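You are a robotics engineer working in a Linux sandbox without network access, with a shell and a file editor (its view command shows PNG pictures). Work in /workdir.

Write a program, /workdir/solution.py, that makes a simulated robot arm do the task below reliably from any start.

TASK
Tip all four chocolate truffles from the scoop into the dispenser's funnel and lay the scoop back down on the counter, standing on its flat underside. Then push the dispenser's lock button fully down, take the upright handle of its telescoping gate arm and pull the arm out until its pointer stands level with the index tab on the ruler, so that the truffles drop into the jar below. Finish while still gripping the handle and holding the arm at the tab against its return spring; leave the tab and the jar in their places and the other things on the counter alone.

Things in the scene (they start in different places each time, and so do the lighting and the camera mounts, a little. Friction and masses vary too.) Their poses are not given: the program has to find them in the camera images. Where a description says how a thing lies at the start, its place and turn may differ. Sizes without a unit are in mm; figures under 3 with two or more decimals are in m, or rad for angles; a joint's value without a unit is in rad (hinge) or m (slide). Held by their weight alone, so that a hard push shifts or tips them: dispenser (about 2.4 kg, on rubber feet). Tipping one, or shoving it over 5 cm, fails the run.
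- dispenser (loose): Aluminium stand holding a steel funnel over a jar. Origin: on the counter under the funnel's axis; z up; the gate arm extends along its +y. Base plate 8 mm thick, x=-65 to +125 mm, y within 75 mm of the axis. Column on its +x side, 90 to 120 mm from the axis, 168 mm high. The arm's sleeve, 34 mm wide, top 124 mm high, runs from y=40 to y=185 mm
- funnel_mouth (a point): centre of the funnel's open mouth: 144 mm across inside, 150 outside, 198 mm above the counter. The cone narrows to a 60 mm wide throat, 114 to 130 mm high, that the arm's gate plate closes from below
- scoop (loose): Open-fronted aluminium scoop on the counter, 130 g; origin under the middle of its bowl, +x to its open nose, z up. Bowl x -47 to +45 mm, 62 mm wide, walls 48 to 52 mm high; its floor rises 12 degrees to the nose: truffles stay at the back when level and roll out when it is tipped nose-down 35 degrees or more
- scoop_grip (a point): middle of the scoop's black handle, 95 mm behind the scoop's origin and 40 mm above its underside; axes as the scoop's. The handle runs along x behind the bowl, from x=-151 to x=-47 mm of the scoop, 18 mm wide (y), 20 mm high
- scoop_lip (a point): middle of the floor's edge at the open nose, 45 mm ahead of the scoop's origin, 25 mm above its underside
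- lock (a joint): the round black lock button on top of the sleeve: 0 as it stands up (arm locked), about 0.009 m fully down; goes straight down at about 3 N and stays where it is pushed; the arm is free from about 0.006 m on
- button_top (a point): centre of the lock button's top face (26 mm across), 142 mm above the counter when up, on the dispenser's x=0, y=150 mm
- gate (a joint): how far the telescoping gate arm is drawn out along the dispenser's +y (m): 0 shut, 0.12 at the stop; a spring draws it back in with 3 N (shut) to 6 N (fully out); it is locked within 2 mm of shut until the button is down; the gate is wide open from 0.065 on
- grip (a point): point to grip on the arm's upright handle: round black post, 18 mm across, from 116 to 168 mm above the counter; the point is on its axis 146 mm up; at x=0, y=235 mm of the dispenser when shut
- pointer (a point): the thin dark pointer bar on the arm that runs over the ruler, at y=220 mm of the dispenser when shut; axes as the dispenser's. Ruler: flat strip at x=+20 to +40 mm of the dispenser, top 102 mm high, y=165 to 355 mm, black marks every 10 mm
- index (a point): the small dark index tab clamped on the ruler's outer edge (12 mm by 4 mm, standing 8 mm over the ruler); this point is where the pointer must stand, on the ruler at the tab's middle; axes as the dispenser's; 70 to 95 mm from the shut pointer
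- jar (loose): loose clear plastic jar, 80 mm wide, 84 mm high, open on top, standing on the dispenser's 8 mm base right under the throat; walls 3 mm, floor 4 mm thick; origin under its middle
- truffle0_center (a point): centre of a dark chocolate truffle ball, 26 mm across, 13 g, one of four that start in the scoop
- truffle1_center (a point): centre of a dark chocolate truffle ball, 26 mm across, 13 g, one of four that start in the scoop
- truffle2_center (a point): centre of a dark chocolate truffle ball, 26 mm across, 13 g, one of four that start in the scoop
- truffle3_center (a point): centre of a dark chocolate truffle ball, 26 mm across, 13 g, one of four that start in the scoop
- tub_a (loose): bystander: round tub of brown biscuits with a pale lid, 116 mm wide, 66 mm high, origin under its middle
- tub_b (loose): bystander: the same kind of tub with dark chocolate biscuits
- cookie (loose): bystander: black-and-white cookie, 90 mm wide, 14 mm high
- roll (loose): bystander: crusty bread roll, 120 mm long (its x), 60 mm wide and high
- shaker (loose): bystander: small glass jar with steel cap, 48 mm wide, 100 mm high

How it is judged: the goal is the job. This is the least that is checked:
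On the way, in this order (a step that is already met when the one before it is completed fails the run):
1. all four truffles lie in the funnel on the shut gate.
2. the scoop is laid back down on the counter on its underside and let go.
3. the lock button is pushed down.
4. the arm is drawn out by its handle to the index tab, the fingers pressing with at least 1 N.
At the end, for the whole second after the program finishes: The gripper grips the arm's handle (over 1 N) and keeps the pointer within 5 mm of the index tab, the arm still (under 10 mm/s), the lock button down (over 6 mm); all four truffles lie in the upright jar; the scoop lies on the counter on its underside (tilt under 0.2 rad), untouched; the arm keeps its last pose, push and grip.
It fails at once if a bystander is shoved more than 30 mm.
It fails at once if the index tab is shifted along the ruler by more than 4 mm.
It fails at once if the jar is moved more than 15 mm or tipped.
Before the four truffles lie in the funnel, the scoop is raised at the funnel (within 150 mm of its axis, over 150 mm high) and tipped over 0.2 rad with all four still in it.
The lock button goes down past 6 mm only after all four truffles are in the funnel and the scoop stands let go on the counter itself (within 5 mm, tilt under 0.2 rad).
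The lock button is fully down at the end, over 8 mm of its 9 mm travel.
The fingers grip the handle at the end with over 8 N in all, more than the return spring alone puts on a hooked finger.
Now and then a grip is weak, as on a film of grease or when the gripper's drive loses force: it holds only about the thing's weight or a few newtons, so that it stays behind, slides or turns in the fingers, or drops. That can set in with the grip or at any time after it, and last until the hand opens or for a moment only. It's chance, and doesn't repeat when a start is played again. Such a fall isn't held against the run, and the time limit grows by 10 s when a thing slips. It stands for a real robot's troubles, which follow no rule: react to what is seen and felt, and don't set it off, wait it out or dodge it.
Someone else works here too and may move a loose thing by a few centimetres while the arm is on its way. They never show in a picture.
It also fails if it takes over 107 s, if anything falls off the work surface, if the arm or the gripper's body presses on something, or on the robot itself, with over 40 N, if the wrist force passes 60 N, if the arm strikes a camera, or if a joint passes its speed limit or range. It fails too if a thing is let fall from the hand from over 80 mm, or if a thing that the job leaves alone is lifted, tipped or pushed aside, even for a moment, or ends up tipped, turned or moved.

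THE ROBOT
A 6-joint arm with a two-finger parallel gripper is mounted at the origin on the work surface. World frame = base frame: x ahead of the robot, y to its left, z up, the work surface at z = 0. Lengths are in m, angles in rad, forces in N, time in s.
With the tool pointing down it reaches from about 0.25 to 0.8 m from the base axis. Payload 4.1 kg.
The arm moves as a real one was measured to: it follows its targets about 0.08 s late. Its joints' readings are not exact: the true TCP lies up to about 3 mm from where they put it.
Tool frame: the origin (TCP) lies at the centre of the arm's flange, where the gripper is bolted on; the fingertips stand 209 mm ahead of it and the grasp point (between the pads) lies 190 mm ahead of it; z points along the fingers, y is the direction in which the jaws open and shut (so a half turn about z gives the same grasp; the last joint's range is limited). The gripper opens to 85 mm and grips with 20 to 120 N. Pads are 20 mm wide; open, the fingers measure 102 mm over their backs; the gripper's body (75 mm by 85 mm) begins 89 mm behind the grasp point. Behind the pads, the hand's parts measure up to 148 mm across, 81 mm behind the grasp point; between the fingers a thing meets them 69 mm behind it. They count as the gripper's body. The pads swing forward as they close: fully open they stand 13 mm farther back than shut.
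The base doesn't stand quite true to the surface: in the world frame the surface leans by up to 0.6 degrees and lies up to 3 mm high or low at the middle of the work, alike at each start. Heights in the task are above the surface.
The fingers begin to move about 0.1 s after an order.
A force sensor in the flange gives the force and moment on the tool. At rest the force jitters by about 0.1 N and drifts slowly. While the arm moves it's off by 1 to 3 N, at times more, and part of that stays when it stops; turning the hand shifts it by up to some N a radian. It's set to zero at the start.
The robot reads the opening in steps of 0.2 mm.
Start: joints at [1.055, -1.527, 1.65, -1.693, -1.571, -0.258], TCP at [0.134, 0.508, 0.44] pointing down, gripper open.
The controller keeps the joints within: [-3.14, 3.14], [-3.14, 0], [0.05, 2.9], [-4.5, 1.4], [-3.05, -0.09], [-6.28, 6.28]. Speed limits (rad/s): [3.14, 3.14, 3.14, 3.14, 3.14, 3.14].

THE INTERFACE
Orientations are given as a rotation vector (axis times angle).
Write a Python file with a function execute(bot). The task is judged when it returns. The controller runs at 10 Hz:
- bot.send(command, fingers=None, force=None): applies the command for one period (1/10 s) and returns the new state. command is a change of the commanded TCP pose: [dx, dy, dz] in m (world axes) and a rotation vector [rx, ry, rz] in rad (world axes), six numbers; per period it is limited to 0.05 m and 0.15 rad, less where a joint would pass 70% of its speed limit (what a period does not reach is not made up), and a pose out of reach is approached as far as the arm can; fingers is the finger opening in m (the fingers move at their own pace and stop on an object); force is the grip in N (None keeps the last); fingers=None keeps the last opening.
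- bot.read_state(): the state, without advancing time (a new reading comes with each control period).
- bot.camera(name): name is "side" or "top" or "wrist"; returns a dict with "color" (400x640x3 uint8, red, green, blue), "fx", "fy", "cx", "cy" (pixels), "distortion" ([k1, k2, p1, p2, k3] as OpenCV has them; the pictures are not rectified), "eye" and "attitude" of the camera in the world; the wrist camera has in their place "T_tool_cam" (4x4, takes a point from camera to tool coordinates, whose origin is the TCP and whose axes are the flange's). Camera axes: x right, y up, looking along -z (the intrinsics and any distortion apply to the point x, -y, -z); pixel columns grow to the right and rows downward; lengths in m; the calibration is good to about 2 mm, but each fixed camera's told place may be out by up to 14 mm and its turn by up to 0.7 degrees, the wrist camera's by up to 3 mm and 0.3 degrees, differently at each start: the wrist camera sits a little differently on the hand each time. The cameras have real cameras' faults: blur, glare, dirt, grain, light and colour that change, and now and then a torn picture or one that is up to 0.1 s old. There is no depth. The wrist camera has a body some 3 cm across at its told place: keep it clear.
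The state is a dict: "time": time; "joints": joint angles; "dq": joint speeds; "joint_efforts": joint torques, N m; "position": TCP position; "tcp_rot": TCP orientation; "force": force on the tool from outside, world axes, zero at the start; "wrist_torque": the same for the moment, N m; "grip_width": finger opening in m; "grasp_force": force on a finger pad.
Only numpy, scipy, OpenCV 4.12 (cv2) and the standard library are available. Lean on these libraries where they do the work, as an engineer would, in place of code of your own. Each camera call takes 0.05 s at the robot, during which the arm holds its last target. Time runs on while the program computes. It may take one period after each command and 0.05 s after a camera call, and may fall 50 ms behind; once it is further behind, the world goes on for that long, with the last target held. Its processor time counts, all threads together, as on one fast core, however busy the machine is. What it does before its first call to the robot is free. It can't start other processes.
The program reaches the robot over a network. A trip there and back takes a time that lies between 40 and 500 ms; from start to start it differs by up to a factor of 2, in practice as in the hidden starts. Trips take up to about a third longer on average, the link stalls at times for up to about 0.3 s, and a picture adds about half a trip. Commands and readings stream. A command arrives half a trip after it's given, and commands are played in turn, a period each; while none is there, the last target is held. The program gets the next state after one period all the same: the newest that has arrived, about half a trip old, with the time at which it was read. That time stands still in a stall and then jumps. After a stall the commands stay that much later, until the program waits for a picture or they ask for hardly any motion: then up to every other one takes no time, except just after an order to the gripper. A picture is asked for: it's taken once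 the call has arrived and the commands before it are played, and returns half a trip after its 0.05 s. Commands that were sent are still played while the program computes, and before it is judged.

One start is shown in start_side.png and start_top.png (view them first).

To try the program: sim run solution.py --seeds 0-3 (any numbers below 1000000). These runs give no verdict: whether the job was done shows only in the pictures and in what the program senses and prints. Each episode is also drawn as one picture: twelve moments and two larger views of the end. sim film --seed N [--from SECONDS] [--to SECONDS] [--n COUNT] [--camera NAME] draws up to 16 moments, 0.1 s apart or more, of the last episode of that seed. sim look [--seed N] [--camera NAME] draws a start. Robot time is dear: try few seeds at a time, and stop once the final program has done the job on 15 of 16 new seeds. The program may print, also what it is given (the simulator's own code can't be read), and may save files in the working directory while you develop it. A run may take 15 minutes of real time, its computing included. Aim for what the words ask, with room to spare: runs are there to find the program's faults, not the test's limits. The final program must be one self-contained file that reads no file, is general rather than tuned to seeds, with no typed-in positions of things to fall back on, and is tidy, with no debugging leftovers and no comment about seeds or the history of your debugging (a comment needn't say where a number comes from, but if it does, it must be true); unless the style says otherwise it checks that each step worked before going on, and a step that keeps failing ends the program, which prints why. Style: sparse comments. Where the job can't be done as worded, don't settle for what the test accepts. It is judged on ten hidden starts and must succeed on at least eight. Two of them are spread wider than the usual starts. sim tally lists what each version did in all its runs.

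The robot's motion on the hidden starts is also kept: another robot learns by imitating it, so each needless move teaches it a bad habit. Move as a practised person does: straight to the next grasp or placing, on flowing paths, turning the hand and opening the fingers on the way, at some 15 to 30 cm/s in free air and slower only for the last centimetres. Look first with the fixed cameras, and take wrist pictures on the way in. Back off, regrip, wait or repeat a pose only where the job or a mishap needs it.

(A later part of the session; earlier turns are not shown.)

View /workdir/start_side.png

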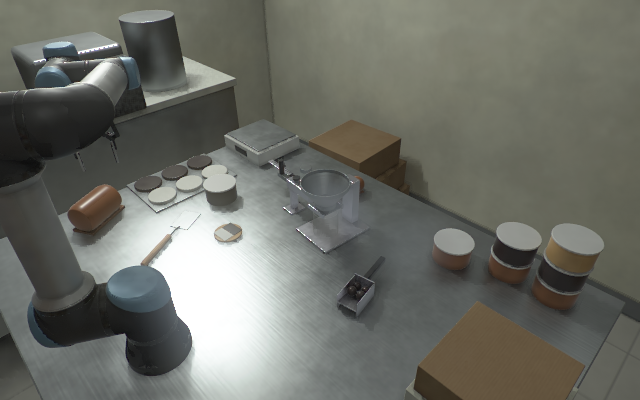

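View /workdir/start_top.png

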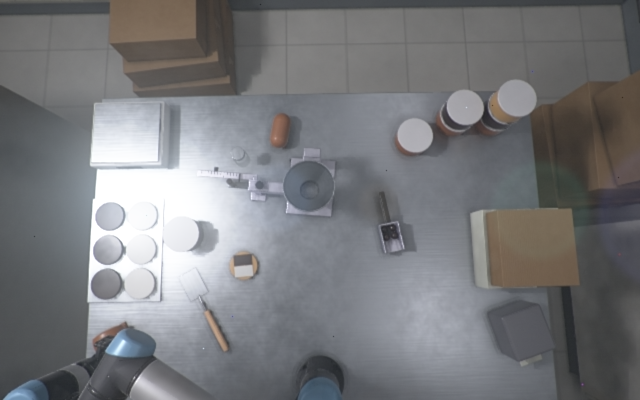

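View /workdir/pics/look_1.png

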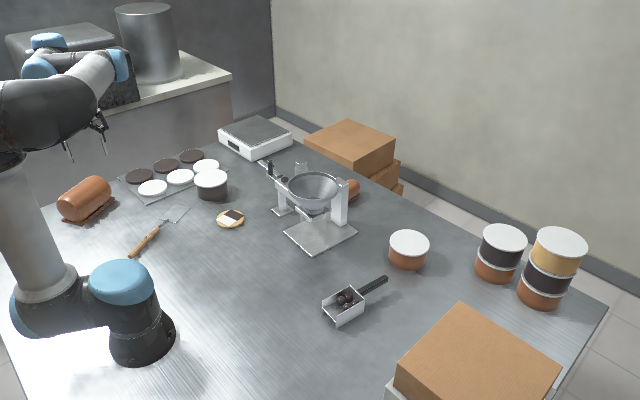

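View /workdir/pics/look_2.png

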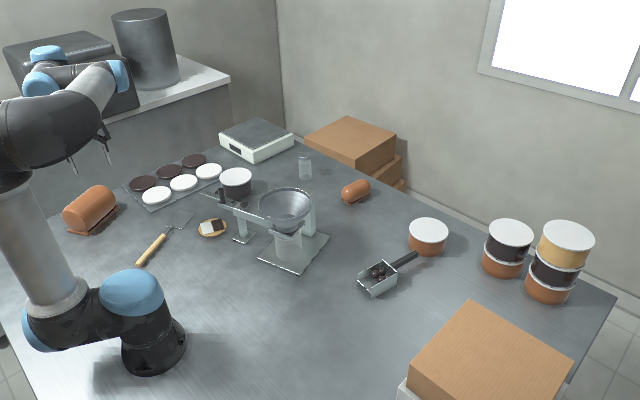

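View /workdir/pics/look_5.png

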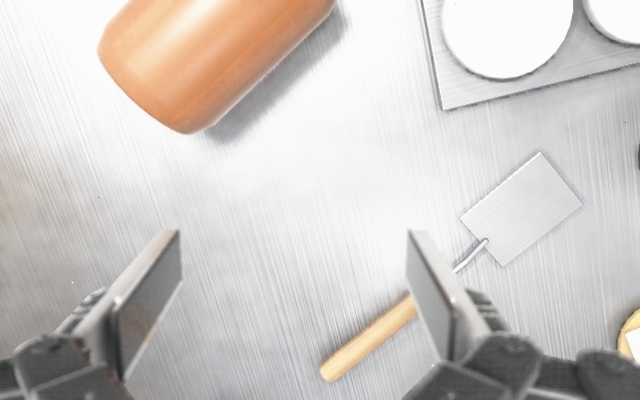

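```bash
cd /workdir; mkdir -p dev data; cat > dev/cap.py <<'E'
import pickle, time, os, numpy as np
def execute(bot):
    d={'state':bot.read_state()}
    for n in ('top','side','wrist'):
        d[n]=bot.camera(n)
        print(n,{k:(np.round(v,4).tolist()) for k,v in d[n].items() if k!='color'}, bot.read_state()['time'])
    print(d['state'])
    pickle.dump(d,open('/workdir/data/cap_%d.pkl'%(time.time()*1000),'wb'))
E
sim run dev/cap.py --seeds 0-3; ls data; sim tally
```

```text
seed 0: ran (1.89 s)
  peaks (forces smoothed over 0.04 s; joint_speed as a share of its limit): {'wrist_N': 0.02, 'joint_speed': 0.0}
  printed:
    top {'fx': 391.58, 'fy': 391.13, 'cx': 319.92, 'cy': 198.51, 'distortion': [-0.0539, 0.0591, -0.0008, 0.0007, -0.0192], 'eye': [0.4047, -0.0119, 1.2617], 'attitude': [0.1316, -0.1257, -1.5803]} 0.15
    side {'fx': 428.95, 'fy': 428.95, 'cx': 320.86, 'cy': 199.125, 'distortion': [0.0, 0.0, 0.0, 0.0, 0.0], 'eye': [-0.1351, -0.7651, 0.8836], 'attitude': [0.8978, -0.3529, -0.7093]} 0.35
    wrist {'fx': 490.5, 'fy': 490.5, 'cx': 316.42, 'cy': 177.2, 'distortion': [-0.0, 0.0, 0.0, 0.0, 0.0], 'T_tool_cam': [[0.0, 0.9708, 0.2398, 0.0716], [1.0, 0.0001, -0.0004, 0.009], [-0.0004, 0.2398, -0.9708, 0.0185], [0.0, 0.0, 0.0, 1.0]]} 0.5417
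    {'time': 0.0, 'joints': array([ 1.054896, -1.527108,  1.649616, -1.6932  , -1.5708  , -0.25812 ]), 'dq': array([ 0.00076976, -0.00091673, -0.00205401, -0.00062283, -0.00157471,
            0.00026189]), 'joint_efforts': array([-1.54074077e-01, -2.50948068e+01, -2.29372883e+01, -2.54420516e+00,
           -1.98773908e-02,  1.28810495e-02]), 'position': array([0.13385542, 0.50765131, 0.43965494]), 'tcp_rot': array([ 2.48851006e+00,  1.91745834e+00, -1.48802206e-04]), 'force': array([0., 0., 0.]), 'wrist_torque': array([-4.98277499e-05, -7.01092360e-04,  4.24098060e-04]), 'grasp_force': 0.0, 'grip_width': 0.085409}
seed 1: ran (2.14 s)
  peaks (forces smoothed over 0.04 s; joint_speed as a share of its limit): {'wrist_N': 0.02, 'joint_speed': 0.0}
  printed:
    top {'fx': 391.58, 'fy': 391.13, 'cx': 319.92, 'cy': 198.51, 'distortion': [-0.0539, 0.0591, -0.0008, 0.0007, -0.0192], 'eye': [0.3774, 0.0016, 1.2767], 'attitude': [0.1468, -0.1251, -1.5875]} 0.2
    side {'fx': 428.95, 'fy': 428.95, 'cx': 320.86, 'cy': 199.125, 'distortion': [0.0, 0.0, 0.0, 0.0, 0.0], 'eye': [-0.1352, -0.7517, 0.8991], 'attitude': [0.8921, -0.339, -0.7446]} 0.4833
    wrist {'fx': 490.5, 'fy': 490.5, 'cx': 316.42, 'cy': 177.2, 'distortion': [-0.0, 0.0, 0.0, 0.0, 0.0], 'T_tool_cam': [[0.0, 0.9708, 0.2398, 0.0716], [1.0, 0.0001, -0.0004, 0.009], [-0.0004, 0.2398, -0.9708, 0.0185], [0.0, 0.0, 0.0, 1.0]]} 0.7667
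    {'time': 0.0, 'joints': array([ 1.054896, -1.527096,  1.649604, -1.693212, -1.5708  , -0.258096]), 'dq': array([-6.35069795e-04,  7.35733249e-05, -1.75438260e-03,  1.38115796e-04,
            2.33449214e-03,  2.03446350e-03]), 'joint_efforts': array([-1.47099974e-01, -2.51369791e+01, -2.29213710e+01, -2.53942909e+00,
            1.56610856e-02,  2.99656943e-02]), 'position': array([0.13385853, 0.50765679, 0.43965591]), 'tcp_rot': array([ 2.48853676e+00,  1.91743132e+00, -1.31428504e-04]), 'force': array([0., 0., 0.]), 'wrist_torque': array([0.00812606, 0.00541706, 0.00306199]), 'grasp_force': 0.0, 'grip_width': 0.085409}
seed 2: ran (1.94 s)
  peaks (forces smoothed over 0.04 s; joint_speed as a share of its limit): {'wrist_N': 0.02, 'joint_speed': 0.0}
  printed:
    top {'fx': 391.58, 'fy': 391.13, 'cx': 319.92, 'cy': 198.51, 'distortion': [-0.0539, 0.0591, -0.0008, 0.0007, -0.0192], 'eye': [0.3959, 0.0147, 1.2909], 'attitude': [0.12, -0.1485, -1.5517]} 0.1583
    side {'fx': 428.95, 'fy': 428.95, 'cx': 320.86, 'cy': 199.125, 'distortion': [0.0, 0.0, 0.0, 0.0, 0.0], 'eye': [-0.1366, -0.743, 0.9223], 'attitude': [0.8778, -0.3659, -0.7283]} 0.3833
    wrist {'fx': 490.5, 'fy': 490.5, 'cx': 316.42, 'cy': 177.2, 'distortion': [-0.0, 0.0, 0.0, 0.0, 0.0], 'T_tool_cam': [[0.0, 0.9708, 0.2398, 0.0716], [1.0, 0.0001, -0.0004, 0.009], [-0.0004, 0.2398, -0.9708, 0.0185], [0.0, 0.0, 0.0, 1.0]]} 0.5917
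    {'time': 0.0, 'joints': array([ 1.054908, -1.527096,  1.649604, -1.6932  , -1.570812, -0.258084]), 'dq': array([-0.0008884 , -0.00119479,  0.00127225,  0.00095563,  0.00135014,
           -0.00123188]), 'joint_efforts': array([-1.53958544e-01, -2.51653279e+01, -2.29385451e+01, -2.54484629e+00,
           -1.69592051e-02, -2.31493798e-02]), 'position': array([0.13385289, 0.50765676, 0.43965471]), 'tcp_rot': array([ 2.48852431e+00,  1.91742172e+00, -1.41487373e-04]), 'force': array([0., 0., 0.]), 'wrist_torque': array([-0.00012474,  0.00118054,  0.00089024]), 'grasp_force': 0.0, 'grip_width': 0.085409}
seed 3: ran (2.1 s)
  peaks (forces smoothed over 0.04 s; joint_speed as a share of its limit): {'wrist_N': 0.02, 'joint_speed': 0.0}
  printed:
    top {'fx': 391.58, 'fy': 391.13, 'cx': 319.92, 'cy': 198.51, 'distortion': [-0.0539, 0.0591, -0.0008, 0.0007, -0.0192], 'eye': [0.408, -0.0016, 1.29], 'attitude': [0.1158, -0.0998, -1.5453]} 0.1917
    side {'fx': 428.95, 'fy': 428.95, 'cx': 320.86, 'cy': 199.125, 'distortion': [0.0, 0.0, 0.0, 0.0, 0.0], 'eye': [-0.1557, -0.7336, 0.8884], 'attitude': [0.8879, -0.3784, -0.7241]} 0.4667
    wrist {'fx': 490.5, 'fy': 490.5, 'cx': 316.42, 'cy': 177.2, 'distortion': [-0.0, 0.0, 0.0, 0.0, 0.0], 'T_tool_cam': [[0.0, 0.9708, 0.2398, 0.0716], [1.0, 0.0001, -0.0004, 0.009], [-0.0004, 0.2398, -0.9708, 0.0185], [0.0, 0.0, 0.0, 1.0]]} 0.7333
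    {'time': 0.0, 'joints': array([ 1.054908, -1.527096,  1.649604, -1.6932  , -1.570788, -0.258096]), 'dq': array([-0.00122296,  0.00073048,  0.00020271,  0.00136003, -0.00028213,
           -0.00075481]), 'joint_efforts': array([-1.80875743e-01, -2.52129566e+01, -2.29457904e+01, -2.50876546e+00,
           -1.78304860e-03, -4.59512901e-03]), 'position': array([0.1338508 , 0.50765794, 0.43965471]), 'tcp_rot': array([ 2.48853033e+00,  1.91745016e+00, -1.56114093e-04]), 'force': array([0., 0., 0.]), 'wrist_torque': array([-0.0063972 ,  0.00100198,  0.00487674]), 'grasp_force': 0.0, 'grip_width': 0.085409}
4 run
cap_1799213488981.pkl
cap_1799213488994.pkl
cap_1799213489172.pkl
cap_1799213489219.pkl
version 1, dev/cap.py: 4 runs, on seeds 0-3; peak wrist force 0 N, highest fall 0 mm, largest shift of a thing to be left alone 0 mm
The program as it stands hasn't run.
```

```bash
cd /workdir; mkdir -p looks; for s in $(seq 0 23); do for c in top side; do p=$(sim look --seed $s --camera $c | awk '{print $2}'); mv $p looks/${c}_$s.png; done; done; python3 -c "
import cv2,numpy as np
for k in range(2):
    ims=[cv2.imread(f'looks/top_{s}.png')[60:360,100:540] for s in range(12*k,12*k+12)]
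    cv2.imwrite(f'dev/m{k}.png',np.vstack([np.hstack(ims[i*4:i*4+4]) for i in range(3)]))
"; sim tally
```

View /workdir/dev/m0.png

View /workdir/dev/m1.png

```text
version 1, dev/cap.py: 4 runs, on seeds 0-3; peak wrist force 0 N, highest fall 0 mm, largest shift of a thing to be left alone 0 mm
The program as it stands hasn't run.
```

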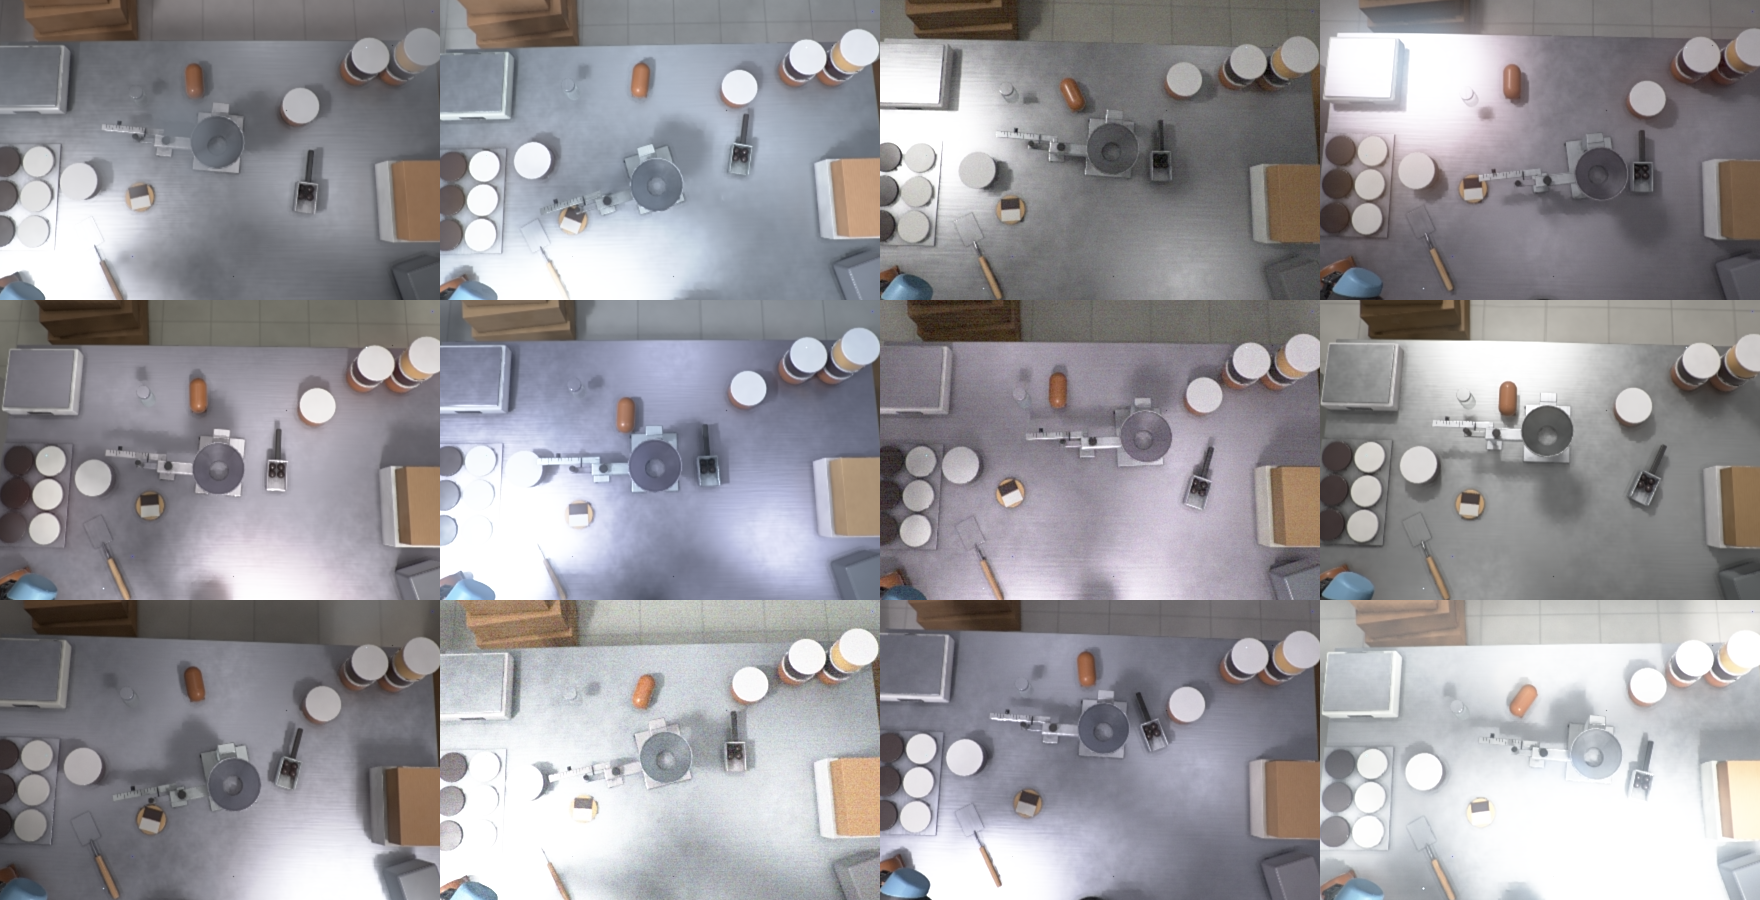

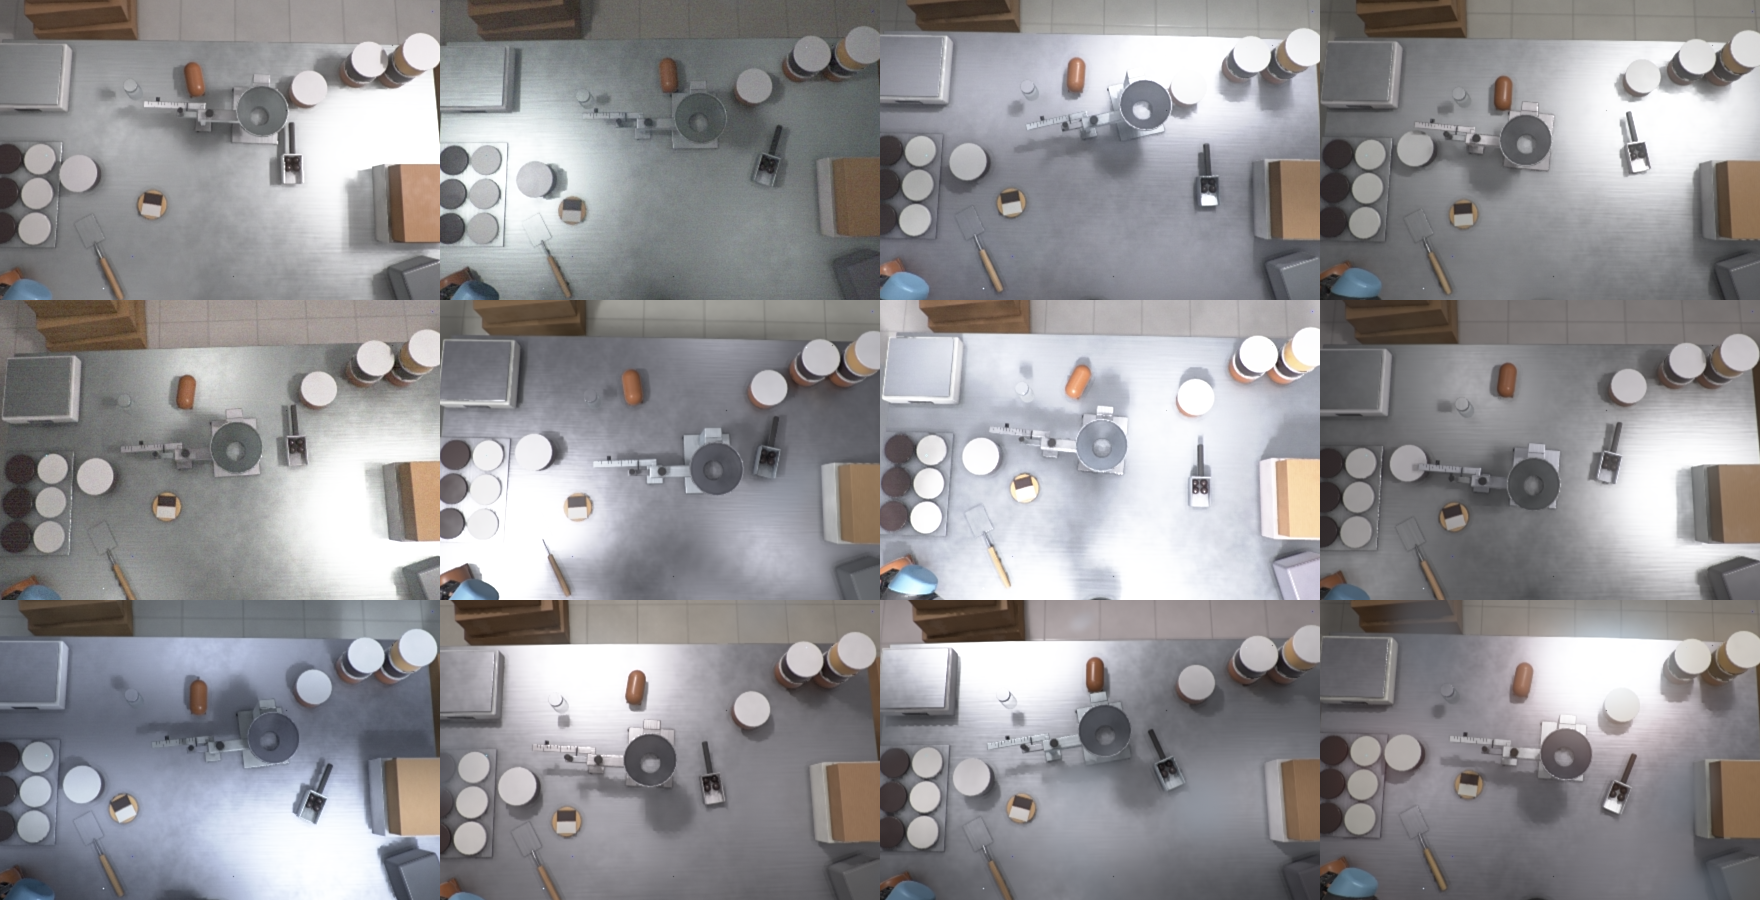

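```bash
cd /workdir; python3 -c "
import cv2,numpy as np
a=cv2.resize(cv2.imread('looks/top_4.png')[150:290,190:410],None,fx=5,fy=5,interpolation=cv2.INTER_CUBIC)
b=cv2.resize(cv2.imread('looks/side_0.png')[150:330,230:450],None,fx=5,fy=5,interpolation=cv2.INTER_CUBIC)
cv2.imwrite('dev/z.png',np.vstack([a,b]))
"
```

View /workdir/dev/z.png

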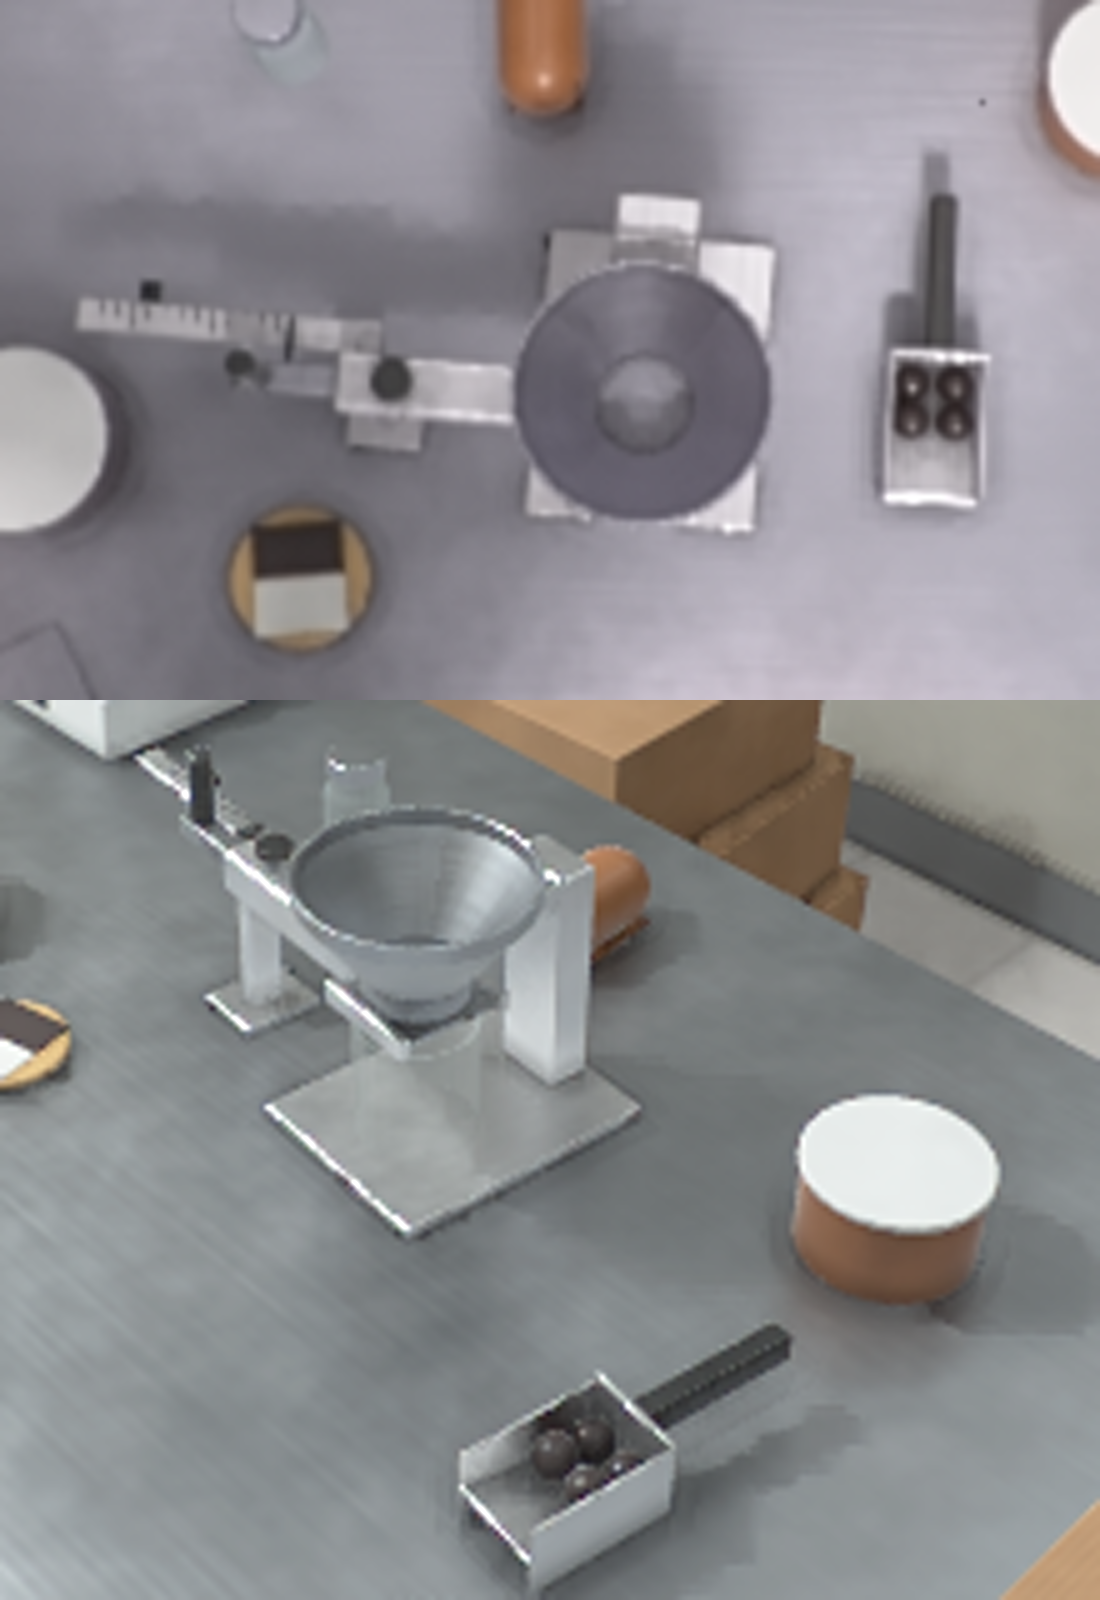

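```bash
cd /workdir; cat > dev/kin.py <<'E'
import numpy as np
from scipy.spatial.transform import Rotation as Rot
D=[0.1625,0,0,0.1333,0.0997,0.0996];A=[0,-0.425,-0.3922,0,0,0];AL=[np.pi/2,0,0,np.pi/2,-np.pi/2,0]
def fk(q,all=False):
    T=np.diag([-1.,-1,1,1]);out=[]
    for t,d,a,al in zip(q,D,A,AL):
        c,s,ca,sa=np.cos(t),np.sin(t),np.cos(al),np.sin(al)
        T=T@np.array([[c,-s*ca,s*sa,a*c],[s,c*ca,-c*sa,a*s],[0,sa,ca,d],[0,0,0,1]]);out.append(T)
    return out if all else T
if __name__=='__main__':
    T=fk([1.054896,-1.527108,1.649616,-1.6932,-1.5708,-0.25812]);print(T,Rot.from_rotvec([2.48851,1.917458,-0.000149]).as_matrix())
E
python3 dev/kin.py
cat > dev/rect.py <<'E'
import pickle,glob,cv2,numpy as np
from scipy.spatial.transform import Rotation as Rot
def proj(c,P):
    R=Rot.from_rotvec(c['attitude']).as_matrix()@np.diag([1,-1,-1])
    K=np.array([[c['fx'],0,c['cx']],[0,c['fy'],c['cy']],[0,0,1]])
    return cv2.projectPoints((P.reshape(-1,3)-c['eye'])@R,np.zeros(3),np.zeros(3),K,np.array(c['distortion'],float))[0].reshape(P.shape[:-1]+(2,)).astype(np.float32)
out=[]
for f in sorted(glob.glob('data/cap_*')):
    d=pickle.load(open(f,'rb'));print(f,d['top']['eye'])
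    X,Y=np.meshgrid(np.arange(0.9,0.2,-0.002),np.arange(0.5,-0.5,-0.002),indexing='ij')
    im=cv2.remap(d['top']['color'],proj(d['top'],np.dstack([X,Y,X*0+0.05])),None,cv2.INTER_CUBIC)[...,::-1].copy()
    im[::50,::4]=(0,0,255);im[::4,::50]=(0,0,255)
    out.append(im)
cv2.imwrite('dev/z.png',np.vstack([np.hstack(out[:2]),np.hstack(out[2:])]))
E
python3 dev/rect.py
```

View /workdir/dev/z.png

```text
[[ 9.66958231e-01 -2.54934848e-01 -4.82711728e-05  1.34414268e-01]
 [-2.54934851e-01 -9.66958227e-01 -9.25606094e-05  5.07217739e-01]
 [-2.30792828e-05  1.01808247e-04 -9.99999995e-01  4.39556528e-01]
 [ 0.00000000e+00  0.00000000e+00  0.00000000e+00  1.00000000e+00]] [[ 2.54934988e-01  9.66958194e-01 -4.82140457e-05]
 [ 9.66958190e-01 -2.54934992e-01 -9.28410762e-05]
 [-1.02064887e-04 -2.29525277e-05 -9.99999995e-01]]
data/cap_1799213488981.pkl [0.39594572 0.01469062 1.29090543]
data/cap_1799213488994.pkl [ 0.40471674 -0.0118558   1.26173287]
data/cap_1799213489172.pkl [0.3774118  0.00164705 1.27669778]
data/cap_1799213489219.pkl [ 0.408039   -0.00160437  1.28995201]
```

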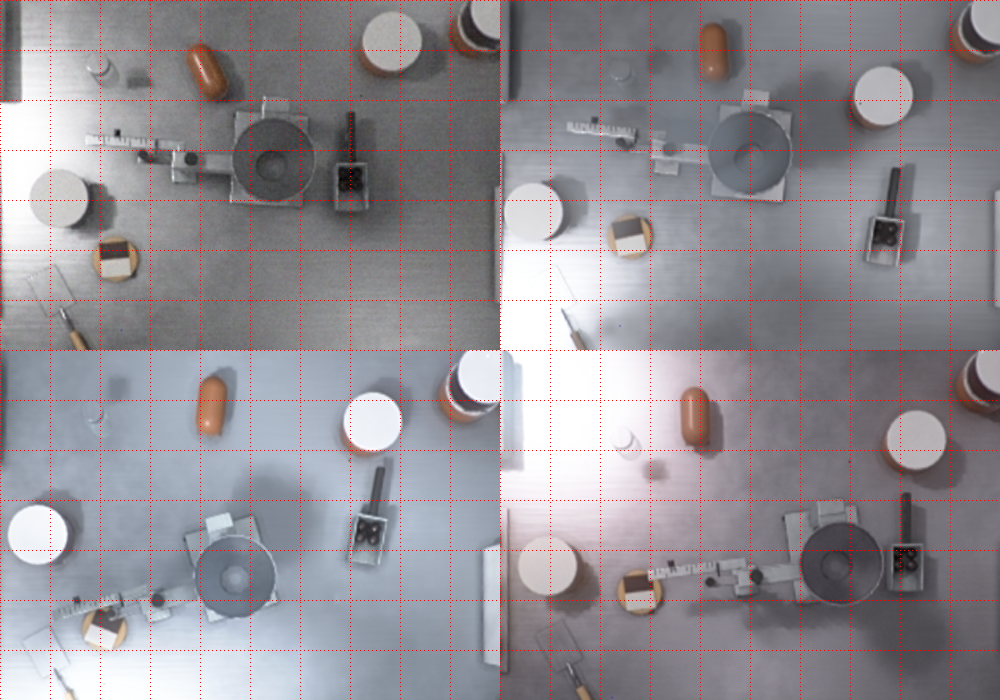

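```bash
cd /workdir; cat > dev/explore.py <<'E'
import pickle, time, numpy as np
from scipy.spatial.transform import Rotation as Rot
def rot(yaw,pitch=0): return Rot.from_euler('ZYX',[yaw,pitch,np.pi])
def execute(bot):
    log=[];pics=[]
    s=bot.read_state();cur=[s['position'].copy(),Rot.from_rotvec(s['tcp_rot'])]
    pics.append(('top',bot.camera('top'),s))
    def go(p,yaw,pitch=0,f=None,cams=('wrist',)):
        R=rot(yaw,pitch);P=np.array(p)-R.apply([0,0,0.19]);p0,R0=cur
        rv=(R*R0.inv()).as_rotvec()
        n=int(max(np.linalg.norm(P-p0)/0.022,np.linalg.norm(rv)/0.06,6))
        prev=0
        for i in range(1,n+1):
            u=i/n;u=u*u*(3-2*u)
            log.append(bot.send(np.r_[(P-p0)*(u-prev),rv*(u-prev)],fingers=f));prev=u
        cur[:]=P,R
        for i in range(3): log.append(bot.send(np.zeros(6)))
        for c in cams: pics.append((c,bot.camera(c),bot.read_state()))
        print(bot.read_state()['position']-P,bot.read_state()['force'].round(2),bot.read_state()['wrist_torque'].round(3),bot.read_state()['grip_width'])
    go([0.57,0.20,0.26],0,f=0.0)
    go([0.57,0.15,0.19],0,f=0.0,cams=('wrist','top','side'))
    go([0.57,0.25,0.21],0,f=0.045)
    go([0.57,0.0,0.30],0,f=0.045)
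    go([0.55,-0.11,0.32],0,f=0.045)
    go([0.49,-0.28,0.14],-0.15,f=0.045,cams=('wrist','top','side'))
    go([0.45,-0.28,0.12],-0.15,f=0.045)
    go([0.63,-0.08,0.28],-0.15,f=0.018)
    pickle.dump((log,pics),open('/workdir/data/explore.pkl','wb'))
E
sim run dev/explore.py --seeds 0; python3 -c "
import pickle,cv2,numpy as np
log,pics=pickle.load(open('data/explore.pkl','rb'))
w=[c['color'][...,::-1] for n,c,s in pics[1:]]
cv2.imwrite('dev/z.png',np.vstack([np.hstack(w[i*3:i*3+3]) for i in range(4)]))
"
```

View /workdir/dev/z.png

```text
seed 0: ran (14.82 s)
  peaks (forces smoothed over 0.04 s; joint_speed as a share of its limit): {'wrist_N': 1.81, 'joint_speed': 0.23}
  printed:
    [3.53934930e-06 3.29347771e-06 9.56160262e-07] [ 8.35 -9.57 -0.54] [-0.332 -0.289 -0.102] 0.0
    [-4.55605145e-07  7.14983633e-06  4.05442899e-06] [ 8.46 -9.38  0.11] [-0.318 -0.28  -0.104] 0.0
    [-2.30759513e-06  1.58706761e-05  3.97661764e-06] [ 8.7  -9.65 -0.49] [-0.334 -0.293 -0.105] 0.045046
    [ 7.52750089e-07 -2.37512908e-06 -5.04918800e-06] [ 8.35 -9.17 -0.57] [-0.333 -0.292 -0.092] 0.045046
    [-6.93017613e-06 -5.74920978e-06  1.08709018e-05] [ 8.5  -9.36  0.03] [-0.325 -0.285 -0.098] 0.045046
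    [-1.46202314e-06  6.77013780e-06 -1.01273840e-05] [  8.75 -11.33   0.43] [-0.396 -0.296 -0.121] 0.045046
    [-5.32756227e-06  1.27461324e-07 -8.70543069e-07] [  8.21 -11.41  -0.31] [-0.386 -0.279 -0.118] 0.045046
    [ 4.85517053e-06  3.17893059e-06 -1.16905222e-05] [  8.12 -11.3   -0.38] [-0.39  -0.272 -0.12 ] 0.018063
seed 0 drawn, picture: /workdir/pics/film_5_0.png
1 run
```

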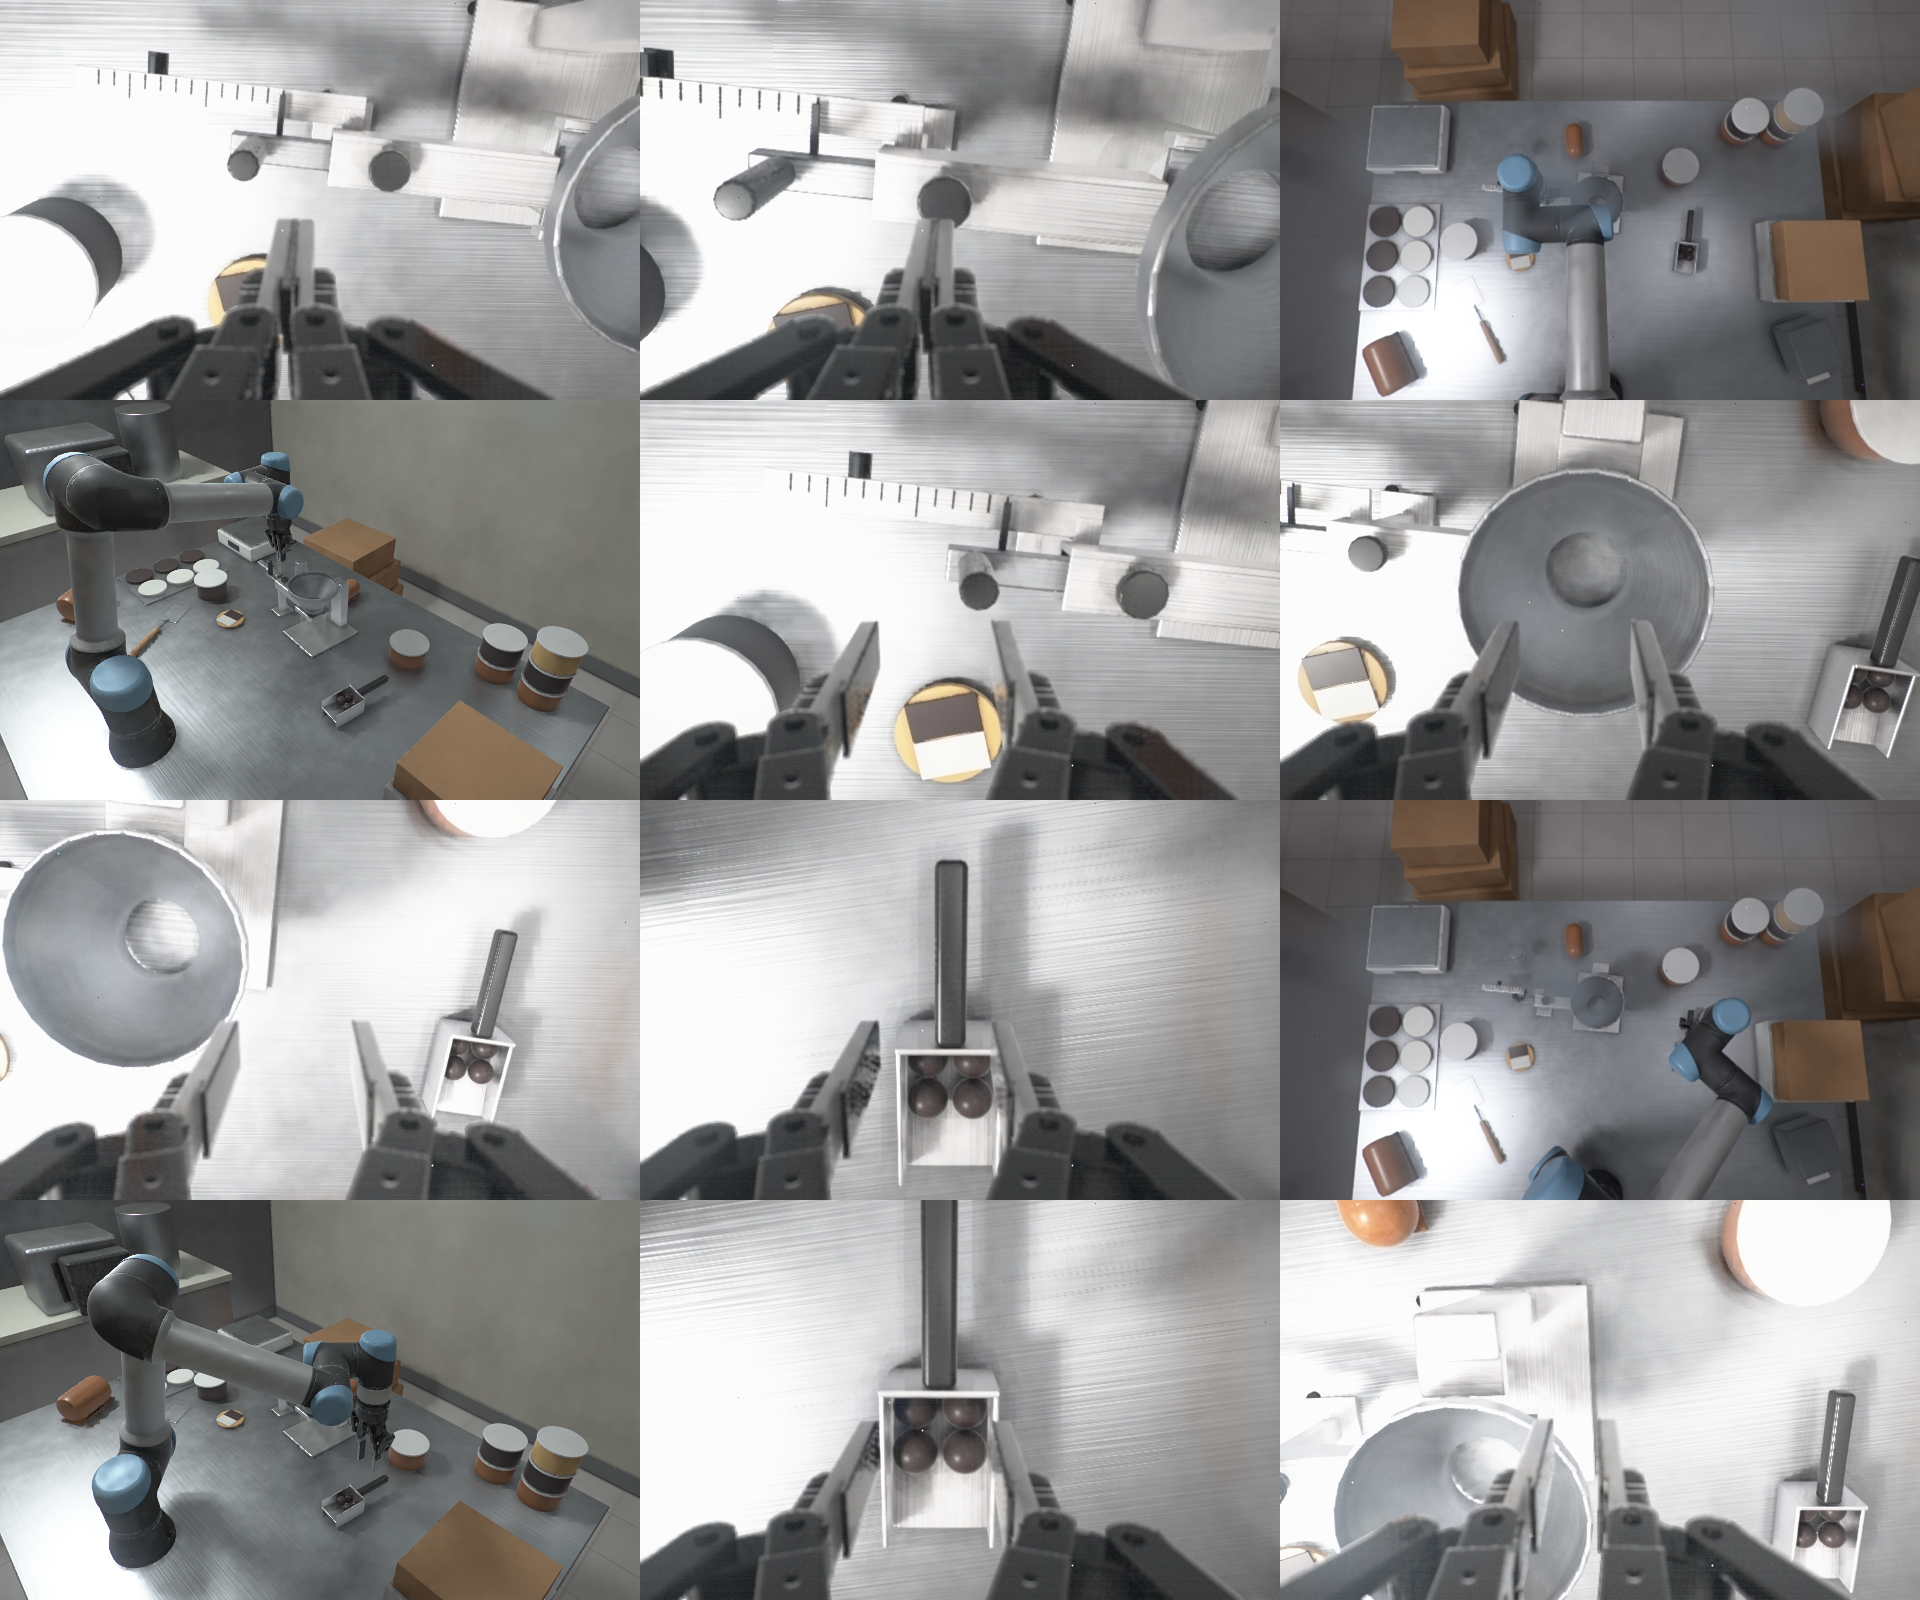

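```bash
cd /workdir; cat > dev/vis.py <<'E'
import cv2
import numpy as np
from scipy.spatial.transform import Rotation as Rot
class View:
    def __init__(self, shot, state=None):
        self.K = np.array([[shot["fx"], 0, shot["cx"]], [0, shot["fy"], shot["cy"]], [0, 0, 1]])
        self.color = shot["color"]
        if np.any(shot["distortion"]):
            self.color = cv2.undistort(self.color, self.K, np.array(shot["distortion"], float))
        if "T_tool_cam" in shot:
            tool, mount = Rot.from_rotvec(state["tcp_rot"]).as_matrix(), np.array(shot["T_tool_cam"])
            self.eye, turn = state["position"] + tool @ mount[:3, 3], tool @ mount[:3, :3]
        else:
            self.eye, turn = np.array(shot["eye"]), Rot.from_rotvec(shot["attitude"]).as_matrix()
        self.M = self.K @ (turn * [1, -1, -1]).T
    def project(self, p):
        h = (p - self.eye) @ self.M.T
        return (h[..., :2] / h[..., 2:]).astype(np.float32)
def show(v,pose,z,xr,yr,res):
    X,Y=np.meshgrid(np.arange(xr[1],xr[0],-res),np.arange(yr[1],yr[0],-res),indexing='ij')
    c,s=np.cos(pose[2]),np.sin(pose[2])
    im=cv2.remap(v.color,v.project(np.dstack([pose[0]+c*X-s*Y,pose[1]+s*X+c*Y,X*0+z])),None,cv2.INTER_CUBIC)[...,::-1].copy()
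    for x in np.arange(np.ceil(xr[0]/.02)*.02,xr[1],.02):
        r=int(round((xr[1]-x)/res))
        if r<im.shape[0]: im[r,::6]=(0,0,255);cv2.putText(im,'%d'%round(x*1000),(0,r),0,.4,(255,0,0))
    for y in np.arange(np.ceil(yr[0]/.02)*.02,yr[1],.02):
        r=int(round((yr[1]-y)/res))
        if r<im.shape[1]: im[::6,r]=(0,0,255);cv2.putText(im,'%d'%round(y*1000),(r,12),0,.4,(255,0,0))
    return im
E
python3 - <<'E'
import sys;sys.path.insert(0,'dev')
from vis import *
import pickle
log,pics=pickle.load(open('data/explore.pkl','rb'))
V=[View(c,s) for n,c,s in pics]
def back(v,uv,z):
    d=np.linalg.inv(v.M)@[*uv,1];return v.eye+d*(z-v.eye[2])/d[2]
b=back(V[1],(390,171),.142);p=back(V[1],(243,165),.168);f=back(V[6],(306,191),.198);b2=back(V[6],(86,154),.142)
print(b,p,f,b2,back(V[5],(502,195),.142),back(V[5],(340,191),.168))
yaw=np.arctan2(*(p-b)[1::-1])-np.pi/2;print(yaw)
yaw=-0.095
pose=[b[0]+.15*np.sin(yaw),b[1]-.15*np.cos(yaw),yaw];print(pose)
a=[show(V[5],pose,.102,(-.04,.07),(.1,.38),.0003),show(V[1],pose,.124,(-.04,.07),(.02,.30),.0003)]
c=[show(V[6],pose,.198,(-.09,.13),(-.11,.11),.00045),show(V[6],pose,.168,(-.09,.13),(-.11,.11),.00045)]
a=np.vstack(a);c=np.hstack(c)
W=max(a.shape[1],c.shape[1]);pad=lambda i:np.pad(i,((0,0),(0,W-i.shape[1]),(0,0)))
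cv2.imwrite('dev/z.png',np.vstack([pad(a),pad(c)]))
e=back(V[8],(311,61),.05);g=back(V[8],(311,247),.05);print(e,g,np.linalg.norm(e-g))
d=(g-e)/np.linalg.norm(g-e);o=e+.151*d
pose=[o[0],o[1],np.arctan2(d[1],d[0])];print(pose)
cv2.imwrite('dev/z2.png',np.hstack([show(V[k],pose,.05,(-.17,.07),(-.06,.06),.0003) for k in (7,8,11,0)]))
E
```

View /workdir/dev/z.png

View /workdir/dev/z2.png

```text
[0.57400866 0.14623875 0.142     ] [0.58347793 0.23123048 0.168     ] [ 0.56586684 -0.00313213  0.198     ] [0.5766183  0.14838944 0.142     ] [0.57317227 0.14666629 0.142     ] [0.58248749 0.23023859 0.168     ]
-0.11095642764155089
[np.float64(0.5597800847103908), np.float64(-0.003084884593090448), -0.095]
[ 0.55743252 -0.29660634  0.05      ] [ 0.45560313 -0.28093925  0.05      ] 0.10302758477561076
[np.float64(0.4081886211805761), np.float64(-0.2736442334713939), np.float64(2.9889334520260076)]
```

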